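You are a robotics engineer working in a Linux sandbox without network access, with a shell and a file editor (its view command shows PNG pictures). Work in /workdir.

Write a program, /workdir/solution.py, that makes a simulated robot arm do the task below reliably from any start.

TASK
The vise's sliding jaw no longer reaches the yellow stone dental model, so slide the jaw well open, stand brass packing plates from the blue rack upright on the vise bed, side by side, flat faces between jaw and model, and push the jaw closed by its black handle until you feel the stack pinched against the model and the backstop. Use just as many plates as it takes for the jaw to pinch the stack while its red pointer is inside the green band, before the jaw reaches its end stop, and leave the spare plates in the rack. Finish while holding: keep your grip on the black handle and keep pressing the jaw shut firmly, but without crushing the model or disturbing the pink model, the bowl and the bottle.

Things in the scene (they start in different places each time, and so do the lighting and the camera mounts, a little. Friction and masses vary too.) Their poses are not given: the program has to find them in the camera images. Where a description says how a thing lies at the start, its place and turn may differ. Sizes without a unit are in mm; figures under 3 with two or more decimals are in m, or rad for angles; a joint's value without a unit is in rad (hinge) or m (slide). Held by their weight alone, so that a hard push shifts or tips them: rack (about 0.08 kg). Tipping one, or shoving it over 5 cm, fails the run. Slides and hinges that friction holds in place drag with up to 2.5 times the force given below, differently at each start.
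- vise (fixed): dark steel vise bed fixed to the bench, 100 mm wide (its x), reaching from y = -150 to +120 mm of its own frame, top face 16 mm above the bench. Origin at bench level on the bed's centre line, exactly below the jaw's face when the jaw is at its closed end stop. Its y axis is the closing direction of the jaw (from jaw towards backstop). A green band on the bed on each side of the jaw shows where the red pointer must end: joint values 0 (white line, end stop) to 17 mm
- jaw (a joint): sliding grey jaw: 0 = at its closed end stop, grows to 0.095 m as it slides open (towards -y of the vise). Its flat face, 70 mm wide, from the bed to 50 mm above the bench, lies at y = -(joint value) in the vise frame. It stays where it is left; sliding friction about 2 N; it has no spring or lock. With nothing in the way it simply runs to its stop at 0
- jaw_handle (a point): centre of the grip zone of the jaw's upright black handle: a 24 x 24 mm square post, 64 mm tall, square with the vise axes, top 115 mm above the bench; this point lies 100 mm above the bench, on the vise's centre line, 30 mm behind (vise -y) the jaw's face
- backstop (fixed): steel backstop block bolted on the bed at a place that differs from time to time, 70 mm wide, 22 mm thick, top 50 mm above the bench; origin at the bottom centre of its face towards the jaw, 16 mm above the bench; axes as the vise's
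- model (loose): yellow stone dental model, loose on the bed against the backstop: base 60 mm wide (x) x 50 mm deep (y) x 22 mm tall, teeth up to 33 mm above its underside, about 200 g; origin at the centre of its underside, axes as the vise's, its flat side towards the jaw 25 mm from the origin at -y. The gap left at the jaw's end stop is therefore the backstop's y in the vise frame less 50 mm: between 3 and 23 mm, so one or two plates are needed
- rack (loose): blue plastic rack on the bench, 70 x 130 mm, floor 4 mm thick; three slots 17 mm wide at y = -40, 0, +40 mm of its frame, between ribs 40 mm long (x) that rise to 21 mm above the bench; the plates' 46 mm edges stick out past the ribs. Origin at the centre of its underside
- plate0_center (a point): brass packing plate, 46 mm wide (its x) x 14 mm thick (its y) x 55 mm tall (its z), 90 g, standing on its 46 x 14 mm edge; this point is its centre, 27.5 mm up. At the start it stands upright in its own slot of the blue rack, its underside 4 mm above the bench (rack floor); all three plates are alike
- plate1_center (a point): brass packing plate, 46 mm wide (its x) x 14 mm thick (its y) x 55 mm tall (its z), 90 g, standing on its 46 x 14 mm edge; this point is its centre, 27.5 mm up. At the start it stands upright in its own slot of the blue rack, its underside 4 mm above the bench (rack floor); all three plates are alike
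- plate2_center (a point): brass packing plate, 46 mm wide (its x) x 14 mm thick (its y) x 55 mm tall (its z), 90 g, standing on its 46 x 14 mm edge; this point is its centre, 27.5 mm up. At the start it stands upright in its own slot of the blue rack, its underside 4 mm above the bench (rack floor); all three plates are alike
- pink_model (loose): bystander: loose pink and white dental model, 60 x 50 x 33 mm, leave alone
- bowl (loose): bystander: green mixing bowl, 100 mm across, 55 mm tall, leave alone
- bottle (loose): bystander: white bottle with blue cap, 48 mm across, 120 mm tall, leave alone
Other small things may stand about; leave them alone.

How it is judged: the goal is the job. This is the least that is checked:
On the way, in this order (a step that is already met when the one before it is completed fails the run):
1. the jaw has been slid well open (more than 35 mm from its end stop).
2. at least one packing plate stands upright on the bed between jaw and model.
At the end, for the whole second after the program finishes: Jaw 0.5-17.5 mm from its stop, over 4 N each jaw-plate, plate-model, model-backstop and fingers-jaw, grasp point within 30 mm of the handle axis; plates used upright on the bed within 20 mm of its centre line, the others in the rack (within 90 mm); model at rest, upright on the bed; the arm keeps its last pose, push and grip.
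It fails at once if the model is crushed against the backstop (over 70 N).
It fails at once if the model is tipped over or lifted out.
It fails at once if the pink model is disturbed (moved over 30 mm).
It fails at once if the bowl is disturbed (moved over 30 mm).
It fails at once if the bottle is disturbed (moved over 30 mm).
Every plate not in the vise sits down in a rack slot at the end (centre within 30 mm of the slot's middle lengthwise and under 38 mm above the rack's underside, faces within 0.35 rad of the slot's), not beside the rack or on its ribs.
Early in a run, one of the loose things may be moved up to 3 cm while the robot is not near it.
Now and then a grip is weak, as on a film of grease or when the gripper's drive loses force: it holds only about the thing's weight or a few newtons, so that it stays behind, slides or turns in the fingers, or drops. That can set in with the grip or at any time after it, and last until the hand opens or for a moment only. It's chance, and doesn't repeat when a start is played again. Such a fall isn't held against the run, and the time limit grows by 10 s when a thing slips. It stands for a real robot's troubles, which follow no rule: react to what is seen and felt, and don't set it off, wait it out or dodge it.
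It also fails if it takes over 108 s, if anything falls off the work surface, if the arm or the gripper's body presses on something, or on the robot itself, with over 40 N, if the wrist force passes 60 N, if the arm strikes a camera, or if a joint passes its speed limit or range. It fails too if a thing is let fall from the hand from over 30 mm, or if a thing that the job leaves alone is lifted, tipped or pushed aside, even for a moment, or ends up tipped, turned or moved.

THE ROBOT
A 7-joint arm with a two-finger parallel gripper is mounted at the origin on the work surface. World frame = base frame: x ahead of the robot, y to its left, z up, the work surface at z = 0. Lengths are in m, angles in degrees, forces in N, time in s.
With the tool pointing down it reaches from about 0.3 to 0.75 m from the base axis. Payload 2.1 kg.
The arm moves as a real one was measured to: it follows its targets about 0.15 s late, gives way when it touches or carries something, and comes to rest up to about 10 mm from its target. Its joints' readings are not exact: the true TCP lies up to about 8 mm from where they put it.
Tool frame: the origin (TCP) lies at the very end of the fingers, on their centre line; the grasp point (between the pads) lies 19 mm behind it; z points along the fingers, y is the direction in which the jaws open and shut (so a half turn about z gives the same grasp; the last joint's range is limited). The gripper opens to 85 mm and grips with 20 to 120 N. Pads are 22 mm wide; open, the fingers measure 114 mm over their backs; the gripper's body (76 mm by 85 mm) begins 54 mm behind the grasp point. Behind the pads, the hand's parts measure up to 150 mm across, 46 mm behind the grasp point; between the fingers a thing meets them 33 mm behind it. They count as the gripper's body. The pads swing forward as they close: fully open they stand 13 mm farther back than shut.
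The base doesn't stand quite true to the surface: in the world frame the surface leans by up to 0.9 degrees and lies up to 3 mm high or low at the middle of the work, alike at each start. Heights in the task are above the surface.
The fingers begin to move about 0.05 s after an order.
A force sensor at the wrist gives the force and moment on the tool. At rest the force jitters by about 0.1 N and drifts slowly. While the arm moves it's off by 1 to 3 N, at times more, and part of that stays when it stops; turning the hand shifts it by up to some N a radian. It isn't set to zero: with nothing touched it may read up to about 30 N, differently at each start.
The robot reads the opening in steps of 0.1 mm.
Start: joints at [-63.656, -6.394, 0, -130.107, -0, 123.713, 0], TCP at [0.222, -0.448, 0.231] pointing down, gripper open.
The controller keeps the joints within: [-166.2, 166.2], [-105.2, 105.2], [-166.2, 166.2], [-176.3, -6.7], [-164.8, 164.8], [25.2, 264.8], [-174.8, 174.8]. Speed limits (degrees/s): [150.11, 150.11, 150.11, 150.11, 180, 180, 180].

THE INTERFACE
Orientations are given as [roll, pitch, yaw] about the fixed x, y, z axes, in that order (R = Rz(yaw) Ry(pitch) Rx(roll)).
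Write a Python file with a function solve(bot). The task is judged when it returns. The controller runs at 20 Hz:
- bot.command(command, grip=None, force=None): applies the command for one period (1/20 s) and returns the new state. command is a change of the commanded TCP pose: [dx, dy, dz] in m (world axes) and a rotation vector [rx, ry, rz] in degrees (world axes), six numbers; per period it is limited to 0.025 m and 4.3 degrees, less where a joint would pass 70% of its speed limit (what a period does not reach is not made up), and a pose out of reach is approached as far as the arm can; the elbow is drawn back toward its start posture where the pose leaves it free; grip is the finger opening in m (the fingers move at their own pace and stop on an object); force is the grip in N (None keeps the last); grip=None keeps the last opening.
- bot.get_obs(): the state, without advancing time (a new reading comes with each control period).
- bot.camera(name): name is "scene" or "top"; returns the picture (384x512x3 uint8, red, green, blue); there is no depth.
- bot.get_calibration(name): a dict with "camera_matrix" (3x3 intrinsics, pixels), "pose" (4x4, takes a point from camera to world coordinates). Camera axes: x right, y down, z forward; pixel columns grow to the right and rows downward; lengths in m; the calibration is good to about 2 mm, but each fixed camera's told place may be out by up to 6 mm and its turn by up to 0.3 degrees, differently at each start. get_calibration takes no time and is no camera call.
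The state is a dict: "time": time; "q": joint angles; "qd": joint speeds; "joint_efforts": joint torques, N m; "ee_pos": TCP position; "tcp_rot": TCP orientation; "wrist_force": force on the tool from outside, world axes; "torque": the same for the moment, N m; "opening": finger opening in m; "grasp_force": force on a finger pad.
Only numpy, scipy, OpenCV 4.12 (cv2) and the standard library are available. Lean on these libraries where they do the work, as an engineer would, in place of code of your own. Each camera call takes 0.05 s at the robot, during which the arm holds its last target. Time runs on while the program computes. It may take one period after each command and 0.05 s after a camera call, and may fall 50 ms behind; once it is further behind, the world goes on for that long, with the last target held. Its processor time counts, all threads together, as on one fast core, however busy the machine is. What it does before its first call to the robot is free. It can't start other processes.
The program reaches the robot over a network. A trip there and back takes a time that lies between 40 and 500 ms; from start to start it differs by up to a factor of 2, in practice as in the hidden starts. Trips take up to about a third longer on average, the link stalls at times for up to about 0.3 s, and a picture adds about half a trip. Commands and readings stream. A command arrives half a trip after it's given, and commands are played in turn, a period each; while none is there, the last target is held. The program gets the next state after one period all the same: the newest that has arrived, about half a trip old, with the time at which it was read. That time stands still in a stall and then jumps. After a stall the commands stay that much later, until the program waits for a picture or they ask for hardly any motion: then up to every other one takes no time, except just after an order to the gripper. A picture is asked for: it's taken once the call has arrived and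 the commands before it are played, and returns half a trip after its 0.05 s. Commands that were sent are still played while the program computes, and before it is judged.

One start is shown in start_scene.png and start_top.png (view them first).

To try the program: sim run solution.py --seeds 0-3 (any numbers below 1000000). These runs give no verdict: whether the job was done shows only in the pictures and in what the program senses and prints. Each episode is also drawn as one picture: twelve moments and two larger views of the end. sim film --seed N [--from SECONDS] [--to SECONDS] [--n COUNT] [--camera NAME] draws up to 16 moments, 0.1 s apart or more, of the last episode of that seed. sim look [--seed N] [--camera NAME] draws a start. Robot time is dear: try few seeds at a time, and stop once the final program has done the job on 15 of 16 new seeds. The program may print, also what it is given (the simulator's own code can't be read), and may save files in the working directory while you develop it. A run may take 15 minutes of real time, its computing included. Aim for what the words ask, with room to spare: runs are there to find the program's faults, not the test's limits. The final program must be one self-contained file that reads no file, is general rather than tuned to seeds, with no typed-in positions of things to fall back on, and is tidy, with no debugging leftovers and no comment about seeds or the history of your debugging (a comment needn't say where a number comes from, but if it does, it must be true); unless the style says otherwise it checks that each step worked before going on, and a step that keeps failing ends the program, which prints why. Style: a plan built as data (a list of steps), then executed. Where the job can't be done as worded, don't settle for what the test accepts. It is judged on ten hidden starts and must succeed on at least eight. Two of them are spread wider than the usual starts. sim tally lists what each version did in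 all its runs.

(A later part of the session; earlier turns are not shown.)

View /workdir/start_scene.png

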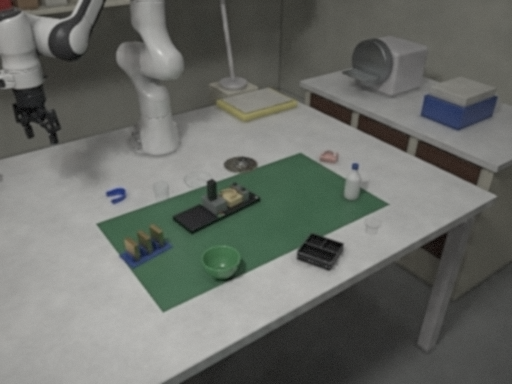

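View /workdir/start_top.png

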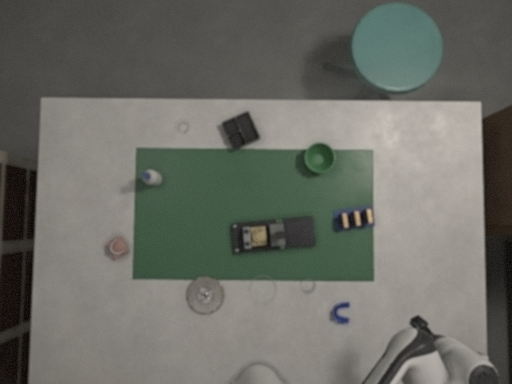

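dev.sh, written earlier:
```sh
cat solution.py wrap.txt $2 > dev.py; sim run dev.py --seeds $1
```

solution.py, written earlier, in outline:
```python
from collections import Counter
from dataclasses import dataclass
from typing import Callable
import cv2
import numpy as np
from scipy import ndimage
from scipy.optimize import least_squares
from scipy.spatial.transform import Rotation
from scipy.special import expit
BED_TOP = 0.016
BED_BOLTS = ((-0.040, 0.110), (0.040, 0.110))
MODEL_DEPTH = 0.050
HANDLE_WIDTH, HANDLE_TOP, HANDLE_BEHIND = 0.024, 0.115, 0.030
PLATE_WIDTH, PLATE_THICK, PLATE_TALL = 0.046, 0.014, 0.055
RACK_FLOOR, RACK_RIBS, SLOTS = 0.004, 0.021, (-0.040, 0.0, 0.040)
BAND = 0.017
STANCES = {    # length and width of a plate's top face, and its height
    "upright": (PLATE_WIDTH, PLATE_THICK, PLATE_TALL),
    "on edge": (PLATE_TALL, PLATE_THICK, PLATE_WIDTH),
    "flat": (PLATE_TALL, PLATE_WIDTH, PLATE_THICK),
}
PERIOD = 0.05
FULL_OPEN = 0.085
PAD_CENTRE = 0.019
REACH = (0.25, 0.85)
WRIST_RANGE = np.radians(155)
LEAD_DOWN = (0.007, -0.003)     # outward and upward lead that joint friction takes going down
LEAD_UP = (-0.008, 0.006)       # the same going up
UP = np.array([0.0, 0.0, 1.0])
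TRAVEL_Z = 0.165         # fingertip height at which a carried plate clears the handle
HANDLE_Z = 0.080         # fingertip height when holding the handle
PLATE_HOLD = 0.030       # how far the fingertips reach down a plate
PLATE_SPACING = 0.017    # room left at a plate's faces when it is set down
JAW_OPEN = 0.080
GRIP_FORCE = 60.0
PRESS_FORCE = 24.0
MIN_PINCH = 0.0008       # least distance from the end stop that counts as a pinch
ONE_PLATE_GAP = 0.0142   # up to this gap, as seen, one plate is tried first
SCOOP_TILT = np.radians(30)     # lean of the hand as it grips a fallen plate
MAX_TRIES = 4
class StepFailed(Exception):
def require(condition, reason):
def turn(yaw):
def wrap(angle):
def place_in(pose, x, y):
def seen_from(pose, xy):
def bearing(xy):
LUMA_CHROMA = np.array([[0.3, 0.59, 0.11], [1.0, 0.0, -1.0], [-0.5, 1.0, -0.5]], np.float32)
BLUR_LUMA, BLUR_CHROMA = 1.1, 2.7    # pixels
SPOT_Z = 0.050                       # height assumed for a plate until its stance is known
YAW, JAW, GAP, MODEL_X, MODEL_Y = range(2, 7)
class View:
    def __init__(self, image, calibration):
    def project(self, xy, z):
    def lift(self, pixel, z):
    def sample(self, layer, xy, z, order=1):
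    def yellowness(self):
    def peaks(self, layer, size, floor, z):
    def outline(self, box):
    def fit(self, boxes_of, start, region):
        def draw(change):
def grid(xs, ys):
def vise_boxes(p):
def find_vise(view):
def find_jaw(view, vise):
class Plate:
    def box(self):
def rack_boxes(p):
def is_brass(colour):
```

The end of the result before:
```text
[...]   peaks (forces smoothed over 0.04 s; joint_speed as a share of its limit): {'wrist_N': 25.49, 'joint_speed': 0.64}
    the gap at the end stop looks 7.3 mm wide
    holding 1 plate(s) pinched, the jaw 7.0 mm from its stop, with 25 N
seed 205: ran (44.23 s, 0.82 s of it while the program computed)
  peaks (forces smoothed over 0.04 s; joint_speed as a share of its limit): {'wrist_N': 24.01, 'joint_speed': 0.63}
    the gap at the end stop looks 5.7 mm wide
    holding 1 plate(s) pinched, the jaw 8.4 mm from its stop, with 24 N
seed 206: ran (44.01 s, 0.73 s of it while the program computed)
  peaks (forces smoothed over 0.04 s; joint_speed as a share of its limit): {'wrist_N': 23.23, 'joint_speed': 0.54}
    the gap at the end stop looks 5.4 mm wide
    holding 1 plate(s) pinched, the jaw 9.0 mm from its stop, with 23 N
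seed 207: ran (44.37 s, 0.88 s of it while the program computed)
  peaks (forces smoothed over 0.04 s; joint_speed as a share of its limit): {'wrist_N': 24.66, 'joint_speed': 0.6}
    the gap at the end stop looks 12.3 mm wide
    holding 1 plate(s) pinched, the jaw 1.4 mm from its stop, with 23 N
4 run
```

```bash
cd /workdir; cat > t10.py <<'E'
from solution import *
import pickle
def pads(l): return l['ee_pos']-Rotation.from_euler('xyz',l['tcp_rot'],degrees=True).apply(UP)*.019
for n in (10,11,12,13,15,17,20):
    I,L=pickle.load(open('data/r%03d.pkl'%n,'rb'));v=find_vise(View(*I[0][1:3]));a=np.r_[turn(v[2])[:,1],0]
    F=np.array([-(l['wrist_force']-L[0]['wrist_force'])@a for l in L]);P=np.array([pads(l)@a*1e3 for l in L]);lab,k=ndimage.label(F>11);out=[]
    for j in range(1,k+1):
        i=np.where(lab==j)[0];i=i[1:F[i].argmax()+1]
        if len(i)>5: out.append(round(np.polyfit(F[i],P[i],1)[0]*24,2))
    print(n,'mm per 24 N (stop first, pinch last):',np.array(out))
q,L=pickle.load(open('data/ex.pkl','rb'));a=np.r_[turn(q[2])[:,0],0]
M=[l for l in L if 8.5<l['time']<14.2];print('sideways on the rigid handle',np.polyfit([-l['wrist_force']@a for l in M],[pads(l)@a*1e3 for l in M],1)[0]*24)
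E
python3 t10.py
```

```text
10 mm per 24 N (stop first, pinch last): [0.98 0.86]
11 mm per 24 N (stop first, pinch last): [0.88 0.71]
12 mm per 24 N (stop first, pinch last): [1.23 1.01]
13 mm per 24 N (stop first, pinch last): [1.46 1.44]
15 mm per 24 N (stop first, pinch last): [1.4  1.14]
17 mm per 24 N (stop first, pinch last): [0.76 0.7 ]
20 mm per 24 N (stop first, pinch last): [1.31 1.17 1.12]
sideways on the rigid handle 1.1067177267567025
```

```bash
cd /workdir; sed -i 's/^MIN_PINCH = 0.0008.*/MIN_PINCH = 0.0012       # nearer the end stop than this, a pinch is not told from the stop/' solution.py; awk 'length>100' solution.py; sed -n '1,100p;515,680p' solution.py; sh dev.sh 17 drop.txt
```

```text
"""Pack a dental model in a vise with brass plates and hold the jaw shut.

The top camera finds the vise and the rack by fitting box models to its picture.
Gripping and touching the jaw's handle ties the camera's frame to the arm's.
The job is a list of steps (see make_plan), each of which checks its own result.
Lengths are in m, forces in N, angles in rad.
"""
from collections import Counter
from dataclasses import dataclass
from typing import Callable

import cv2
import numpy as np
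from scipy import ndimage
from scipy.optimize import least_squares
from scipy.spatial.transform import Rotation
from scipy.special import expit

# Sizes of the things.
BED_TOP = 0.016
BED_BOLTS = ((-0.040, 0.110), (0.040, 0.110))
MODEL_DEPTH = 0.050
HANDLE_WIDTH, HANDLE_TOP, HANDLE_BEHIND = 0.024, 0.115, 0.030
PLATE_WIDTH, PLATE_THICK, PLATE_TALL = 0.046, 0.014, 0.055
RACK_FLOOR, RACK_RIBS, SLOTS = 0.004, 0.021, (-0.040, 0.0, 0.040)
BAND = 0.017
STANCES = {    # length and width of a plate's top face, and its height
    "upright": (PLATE_WIDTH, PLATE_THICK, PLATE_TALL),
    "on edge": (PLATE_TALL, PLATE_THICK, PLATE_WIDTH),
    "flat": (PLATE_TALL, PLATE_WIDTH, PLATE_THICK),
}

# The robot.
PERIOD = 0.05
FULL_OPEN = 0.085
PAD_CENTRE = 0.019
REACH = (0.25, 0.85)
WRIST_RANGE = np.radians(155)
LEAD_DOWN = (0.007, -0.003)     # outward and upward lead that joint friction takes going down
LEAD_UP = (-0.008, 0.006)       # the same going up
UP = np.array([0.0, 0.0, 1.0])

# How the job is done.
TRAVEL_Z = 0.165         # fingertip height at which a carried plate clears the handle
HANDLE_Z = 0.080         # fingertip height when holding the handle
PLATE_HOLD = 0.030       # how far the fingertips reach down a plate
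PLATE_SPACING = 0.017    # room left at a plate's faces when it is set down
JAW_OPEN = 0.080
GRIP_FORCE = 60.0
PRESS_FORCE = 24.0
MIN_PINCH = 0.0012       # nearer the end stop than this, a pinch is not told from the stop
ONE_PLATE_GAP = 0.0142   # up to this gap, as seen, one plate is tried first
SCOOP_TILT = np.radians(30)     # lean of the hand as it grips a fallen plate
MAX_TRIES = 4


class StepFailed(Exception):
    """A step did not have the result it should."""


def require(condition, reason):
    if not condition:
        raise StepFailed(reason)


def turn(yaw):
    """Matrix of a turn in the bench plane."""
    return np.array([[np.cos(yaw), -np.sin(yaw)], [np.sin(yaw), np.cos(yaw)]])


def wrap(angle):
    return (angle + np.pi) % (2 * np.pi) - np.pi


def place_in(pose, x, y):
    """Bench coordinates of the point (x, y) of a frame at pose = (x, y, yaw)."""
    return pose[:2] + turn(pose[2]) @ [x, y]


def seen_from(pose, xy):
    """The inverse of place_in."""
    return (xy - pose[:2]) @ turn(pose[2])


def bearing(xy):
    return np.arctan2(xy[1], xy[0])


# ---------------------------------------------------------------- vision

LUMA_CHROMA = np.array([[0.3, 0.59, 0.11], [1.0, 0.0, -1.0], [-0.5, 1.0, -0.5]], np.float32)
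BLUR_LUMA, BLUR_CHROMA = 1.1, 2.7    # pixels
SPOT_Z = 0.050                       # height assumed for a plate until its stance is known

# A vise is described by its x and y, then its yaw, how far its jaw is open, the gap that
# the backstop leaves at the end stop, the model's x, and the y of the model's flat side.
YAW, JAW, GAP, MODEL_X, MODEL_Y = range(2, 7)


class View:
        return min(options, key=lambda a: abs(wrap(a - bearing(xy)) - now))

    def touch_down(self, lowest, speed=0.03):
        """Lower the hand until it rests lightly on something; returns the fingertips' height."""
        self.tare()
        while self.force[2] < 3.5:
            require(self.pos[2] > lowest and self.aim[2] > lowest - 0.03, "nothing to touch")
            self.aim = self.aim - UP * speed * PERIOD
            self.tick(self.steer() + self.shift_lead(LEAD_DOWN) - UP * speed * PERIOD)
        height = self.pos[2]
        for share in ease(0.2) * (height - self.aim[2]):
            self.aim = self.aim + share * UP
            self.tick(share * UP)
        return min(height, self.pos[2])

    def drag_to(self, goal, speed):
        """Move the controller's target itself to goal, for when the hand is not free."""
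        self.aim, self.lead = self.target, np.zeros(3)
        self.move(goal, speed=speed, limit=50.0)

    def yield_to_contact(self):
        """Accept where the hand has been pushed to, and stop pulling against that."""
        self.drag_to(self.target + np.clip(self.pos - self.target, -0.04, 0.04), speed=0.3)

    def fingers(self, opening, force=None):
        """Order the fingers and wait until they stand still."""
        self.held = None
        self.tick(grip=opening, force=force)
        last, done_at = self.state["opening"], self.state["time"] + 1.2
        while abs(last - opening) > 0.002 and self.state["time"] < done_at:
            self.tick()
            if abs(self.state["opening"] - last) > 0.001:
                last, done_at = self.state["opening"], self.state["time"] + 0.2

    def grasp(self, width, force=GRIP_FORCE):
        """Close on a thing of known width; grip anew if the pads do not press properly."""
        for _ in range(3):
            self.fingers(0.0, force)
            opening = self.state["opening"]
            if self.grip_is_firm or opening < width - 0.003:
                break
            print("weak grip, gripping again")
            self.fingers(min(opening + 0.016, FULL_OPEN))
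        require(abs(opening - width) < 0.003, f"the fingers closed to {1000 * opening:.1f} mm")
        require(self.grip_is_firm, "the grip is weak")
        self.held = opening

    def press(self, direction, force, reach):
        """Slide along a direction until the thing in hand resists steadily with a force."""
        start, recent = self.target, []
        for _ in range(int(12 / PERIOD)):
            missing = force + self.force @ direction
            recent = recent[-7:] + [(missing, self.pads @ direction)]
            errors, places = np.array(recent).T
            if len(recent) == 8 and np.abs(errors).max() < 3.0 and np.ptp(places) < 0.0003:
                require(self.grip_is_firm, "the grip is weak")
                return
            require((self.target - start) @ direction < reach, "nothing resists the push")
            self.tick(direction * np.clip(1e-4 * missing, -0.002, 0.002))
        raise StepFailed("the push does not come to rest")


# ---------------------------------------------------------------- the job

class Job:
    """What is known of the scene, and the actions that the plan's steps call."""

    def __init__(self, bot):
        self.bot = bot
        self.arm = Arm(bot)
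        self.first_view = self.view = None
        self.vise = None            # parameters of vise_boxes, as the camera sees them
        self.offset = np.zeros(3)   # from the camera's frame to the arm's
        self.stop = None            # the pads' place along the vise at the jaw's end stop
        self.racked = []            # plates in the rack
        self.stack = []             # plates that stand as they should in the vise
        self.strays = []            # plates anywhere else
        self.side = 1.0             # sign of the arm's swing from the rack to the vise
        self.jaw_unsure = False     # the hand may have moved the jaw to an unknown place
        self.scoop_side = None      # sign of the hand's tilt on the latest scooped plate
        self.last_pick = np.zeros(2)    # where the latest plate was taken from the rack
        self.tries = 0              # how often the step being tried again has failed

    def at(self, xy, z):
        """Where the arm finds a point that the camera sees."""
        return np.r_[xy[:2], z] + self.offset

    def level(self, z):
        return z + self.offset[2]

    def axis(self, index):
        return np.r_[turn(self.vise[YAW])[:, index], 0]

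    def handle_xy(self):
        return place_in(self.vise, 0, -self.vise[JAW] - HANDLE_BEHIND)

    def pads_from_handle(self):
        """How far the pads are from where the handle is thought to be."""
        return self.arm.pads - self.at(self.handle_xy(), 0.0)

    def jaw_in_hand(self):
        return self.stop - self.arm.pads @ self.axis(1)

    def plate_in_hand(self):
        return self.arm.held is not None and abs(self.arm.held - HANDLE_WIDTH) > 0.005

    def fallen(self):
        return [plate for plate in self.strays if plate.stance != "upright"]

    def hover(self, xy, yaw, z, tilt=0.0, grip=None, speed=0.3):
        """Travel to above xy and come down to a height at which nothing is touched yet."""
        arm = self.arm
        arm.rise(self.level(HANDLE_TOP + 0.02))
        arm.travel(self.at(xy, TRAVEL_Z), yaw, tilt, speed, grip)
        arm.vertical(self.level(z), speed=0.11)
        arm.settle(0.005)

    def let_go(self, opening):
        self.arm.held = None
        self.arm.yield_to_contact()
        self.arm.fingers(opening)

    def back_off(self):
        """After a failed step: keep a plate that is still held, let go of all else, go up."""
        arm = self.arm
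        if self.plate_in_hand():
            arm.yield_to_contact()
        else:
            self.let_go(max(0.066, arm.state["opening"]))
        arm.rise(self.level(TRAVEL_Z), speed=0.1)

    # Looking

    def take_picture(self):
        self.view = View(self.bot.camera("top"), self.bot.get_calibration("top"))

    def survey(self):
        self.take_picture()
        self.first_view, self.vise = self.view, find_vise(self.view)
        rack, self.racked = find_rack(self.view)
        require(len(self.racked) == len(SLOTS), "the rack with its plates was not recognised")
        self.side = np.sign(bearing(self.vise) - bearing(rack))
        gap = (self.vise[GAP] + self.vise[MODEL_Y]) / 2
        print(f"the gap at the end stop looks {1000 * gap:.1f} mm wide")
        return make_plan(1 if gap < ONE_PLATE_GAP else 2)

    def look_from_aside(self):
        """Take a picture with the arm beyond the vise, clear of both vise and rack."""
        arm = self.arm
        away = bearing(self.vise) + self.side * (0.55 + 0.12 * self.tries)
        arm.rise(self.level(HANDLE_TOP + 0.02))
        arm.move(np.r_[turn(away) @ [0.42, 0], TRAVEL_Z + 0.03],
                 arm.yaw + away - bearing(arm.aim), 0.0, speed=0.35)
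        arm.wait(0.1)
        self.take_picture()

    def count_plates(self, expected):
        """Find all plates, and check that as many as expected stand in the vise."""
        self.look_from_aside()
        rack, self.racked = find_rack(self.view)
        missing = len(SLOTS) - len(self.racked)
        moved = find_moved_plates(self.view, self.first_view, self.vise, rack, missing)
        self.stack = [plate for plate in moved if self.stands_in_gap(plate)]
        self.strays = [plate for plate in moved if not self.stands_in_gap(plate)]
        require(len(self.stack) >= expected, "the plate does not stand in the vise")

seed 17: ran (74.03 s, 1.55 s of it while the program computed)
  peaks (forces smoothed over 0.04 s; joint_speed as a share of its limit): {'wrist_N': 24.52, 'joint_speed': 0.6}
  printed:
    the gap at the end stop looks 10.2 mm wide
    DROP 28.775
    'place plate 1' failed at 29.0 s: the grip was lost
    holding 1 plate(s) pinched, the jaw 3.4 mm from its stop, with 23 N
    log 22
seed 17 drawn, picture: /workdir/pics/film_61_17.png
1 run
```

```bash
cd /workdir; for r in 300-303 304-307 308-311 312-315; do sim run solution.py --seeds $r | grep -v "drawn\|printed"; done; sim tally | tail -3
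```

```text
seed 300: ran (58.91 s, 1.39 s of it while the program computed)
  peaks (forces smoothed over 0.04 s; joint_speed as a share of its limit): {'wrist_N': 24.16, 'joint_speed': 0.57}
    the gap at the end stop looks 19.2 mm wide
    holding 2 plate(s) pinched, the jaw 8.4 mm from its stop, with 24 N
seed 301: ran (61.49 s, 1.23 s of it while the program computed)
  peaks (forces smoothed over 0.04 s; joint_speed as a share of its limit): {'wrist_N': 24.01, 'joint_speed': 0.55}
    the gap at the end stop looks 17.6 mm wide
    holding 2 plate(s) pinched, the jaw 10.4 mm from its stop, with 23 N
seed 302: ran (50.5 s, 0.84 s of it while the program computed)
  peaks (forces smoothed over 0.04 s; joint_speed as a share of its limit): {'wrist_N': 27.65, 'joint_speed': 0.64}
    the gap at the end stop looks 8.5 mm wide
    holding 1 plate(s) pinched, the jaw 6.2 mm from its stop, with 23 N
seed 303: ran (47.19 s, 1.04 s of it while the program computed)
  peaks (forces smoothed over 0.04 s; joint_speed as a share of its limit): {'wrist_N': 23.67, 'joint_speed': 0.64}
    the gap at the end stop looks 4.4 mm wide
    holding 1 plate(s) pinched, the jaw 8.9 mm from its stop, with 23 N
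4 run
seed 304: ran (62.12 s, 1.23 s of it while the program computed)
  peaks (forces smoothed over 0.04 s; joint_speed as a share of its limit): {'wrist_N': 24.37, 'joint_speed': 0.6}
    the gap at the end stop looks 18.3 mm wide
    holding 2 plate(s) pinched, the jaw 9.2 mm from its stop, with 24 N
seed 305: ran (63.28 s, 1.54 s of it while the program computed)
  peaks (forces smoothed over 0.04 s; joint_speed as a share of its limit): {'wrist_N': 27.02, 'joint_speed': 0.6}
    the gap at the end stop looks 14.8 mm wide
    holding 2 plate(s) pinched, the jaw 12.7 mm from its stop, with 26 N
seed 306: ran (59.58 s, 1.35 s of it while the program computed)
  peaks (forces smoothed over 0.04 s; joint_speed as a share of its limit): {'wrist_N': 23.45, 'joint_speed': 0.43}
    the gap at the end stop looks 18.8 mm wide
    holding 2 plate(s) pinched, the jaw 8.0 mm from its stop, with 23 N
seed 307: ran (45.51 s, 0.73 s of it while the program computed)
  peaks (forces smoothed over 0.04 s; joint_speed as a share of its limit): {'wrist_N': 24.17, 'joint_speed': 0.56}
    the gap at the end stop looks 5.5 mm wide
    holding 1 plate(s) pinched, the jaw 8.6 mm from its stop, with 23 N
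4 run
seed 308: ran (46.33 s, 0.97 s of it while the program computed)
  peaks (forces smoothed over 0.04 s; joint_speed as a share of its limit): {'wrist_N': 23.46, 'joint_speed': 0.6}
    the gap at the end stop looks 4.7 mm wide
    holding 1 plate(s) pinched, the jaw 9.6 mm from its stop, with 23 N
seed 309: ran (60.7 s, 1.25 s of it while the program computed)
  peaks (forces smoothed over 0.04 s; joint_speed as a share of its limit): {'wrist_N': 24.06, 'joint_speed': 0.66}
    the gap at the end stop looks 15.5 mm wide
    holding 2 plate(s) pinched, the jaw 12.7 mm from its stop, with 24 N
seed 310: ran (43.58 s, 0.82 s of it while the program computed)
  peaks (forces smoothed over 0.04 s; joint_speed as a share of its limit): {'wrist_N': 23.52, 'joint_speed': 0.66}
    the gap at the end stop looks 7.1 mm wide
    holding 1 plate(s) pinched, the jaw 6.2 mm from its stop, with 23 N
seed 311: ran (60.53 s, 1.44 s of it while the program computed)
  peaks (forces smoothed over 0.04 s; joint_speed as a share of its limit): {'wrist_N': 23.77, 'joint_speed': 0.55}
    the gap at the end stop looks 18.7 mm wide
    holding 2 plate(s) pinched, the jaw 9.0 mm from its stop, with 23 N
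4 run
seed 312: ran (46.18 s, 0.88 s of it while the program computed)
  peaks (forces smoothed over 0.04 s; joint_speed as a share of its limit): {'wrist_N': 27.78, 'joint_speed': 0.69}
    the gap at the end stop looks 8.3 mm wide
    holding 1 plate(s) pinched, the jaw 6.0 mm from its stop, with 26 N
seed 313: ran (45.41 s, 0.82 s of it while the program computed)
  peaks (forces smoothed over 0.04 s; joint_speed as a share of its limit): {'wrist_N': 23.52, 'joint_speed': 0.43}
    the gap at the end stop looks 9.5 mm wide
    holding 1 plate(s) pinched, the jaw 4.6 mm from its stop, with 23 N
seed 314: ran (47.21 s, 0.94 s of it while the program computed)
  peaks (forces smoothed over 0.04 s; joint_speed as a share of its limit): {'wrist_N': 23.66, 'joint_speed': 0.55}
    the gap at the end stop looks 8.3 mm wide
    holding 1 plate(s) pinched, the jaw 5.7 mm from its stop, with 23 N
seed 315: ran (62.08 s, 1.31 s of it while the program computed)
  peaks (forces smoothed over 0.04 s; joint_speed as a share of its limit): {'wrist_N': 23.96, 'joint_speed': 0.61}
    the gap at the end stop looks 17.1 mm wide
    holding 2 plate(s) pinched, the jaw 10.9 mm from its stop, with 23 N
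4 run
version 16, solution.py: 9 runs, on seeds 112,200-207; peak wrist force 29 N, highest fall 0 mm, largest shift of a thing to be left alone 0 mm
version 17, dev.py: 1 runs, on seeds 17; peak wrist force 24 N, highest fall 58 mm, largest shift of a thing to be left alone 0 mm
version 18, solution.py as it stands: 16 runs, on seeds 300-315; peak wrist force 28 N, highest fall 0 mm, largest shift of a thing to be left alone 0 mm
```

```bash
cd /workdir; python3 -c "
import cv2,glob,numpy as np
A=[]
for s in range(300,316):
    im=cv2.imread(glob.glob('pics/film_*_%d.png'%s)[0]);c=cv2.resize(im[810:1020,700:1060],None,fx=1.35,fy=1.35,interpolation=cv2.INTER_CUBIC);cv2.putText(c,str(s),(4,18),0,.6,(0,0,255),2);A.append(c)
cv2.imwrite('s.png',np.vstack([np.hstack(A[i:i+4]) for i in range(0,16,4)]))"; sim tally | sed -n '5,20p' | cut -c1-170
```

View /workdir/s.png

```text
version 10, dev.py: 1 runs, on seeds 6; peak wrist force 23 N, highest fall 0 mm, largest shift of a thing to be left alone 0 mm
version 11, dev.py: 1 runs, on seeds 18; peak wrist force 28 N, highest fall 47 mm, largest shift of a thing to be left alone 0 mm
version 12, dev.py: 1 runs, on seeds 6; peak wrist force 23 N, highest fall 0 mm, largest shift of a thing to be left alone 0 mm
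version 13, solution.py: 8 runs, on seeds 100-107; peak wrist force 28 N, highest fall 0 mm, largest shift of a thing to be left alone 0 mm
version 14, dev.py: 1 runs, on seeds 100; peak wrist force 24 N, highest fall 0 mm, largest shift of a thing to be left alone 0 mm
version 15, solution.py: 8 runs, on seeds 108-115; peak wrist force 28 N, highest fall 0 mm, largest shift of a thing to be left alone 0 mm
version 16, solution.py: 9 runs, on seeds 112,200-207; peak wrist force 29 N, highest fall 0 mm, largest shift of a thing to be left alone 0 mm
version 17, dev.py: 1 runs, on seeds 17; peak wrist force 24 N, highest fall 58 mm, largest shift of a thing to be left alone 0 mm
version 18, solution.py as it stands: 16 runs, on seeds 300-315; peak wrist force 28 N, highest fall 0 mm, largest shift of a thing to be left alone 0 mm
```

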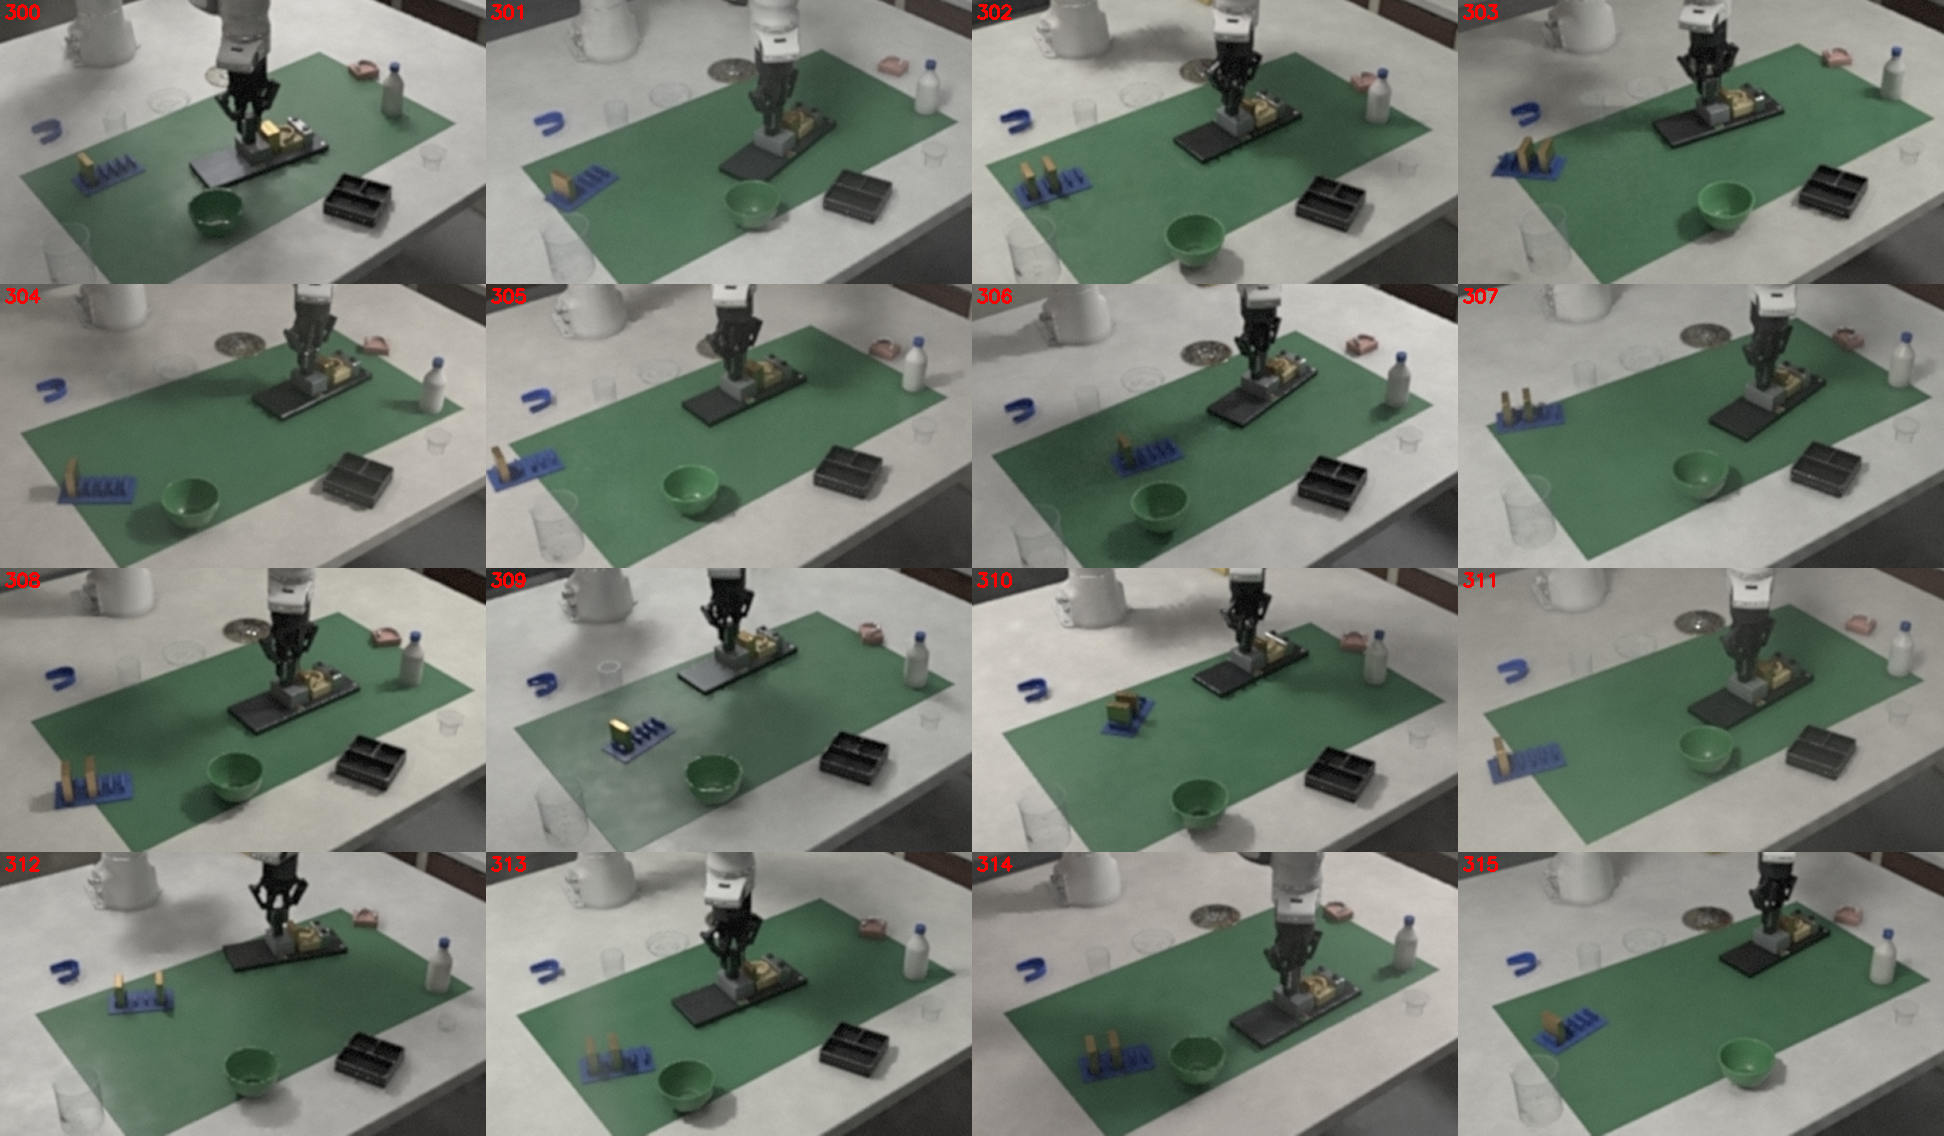

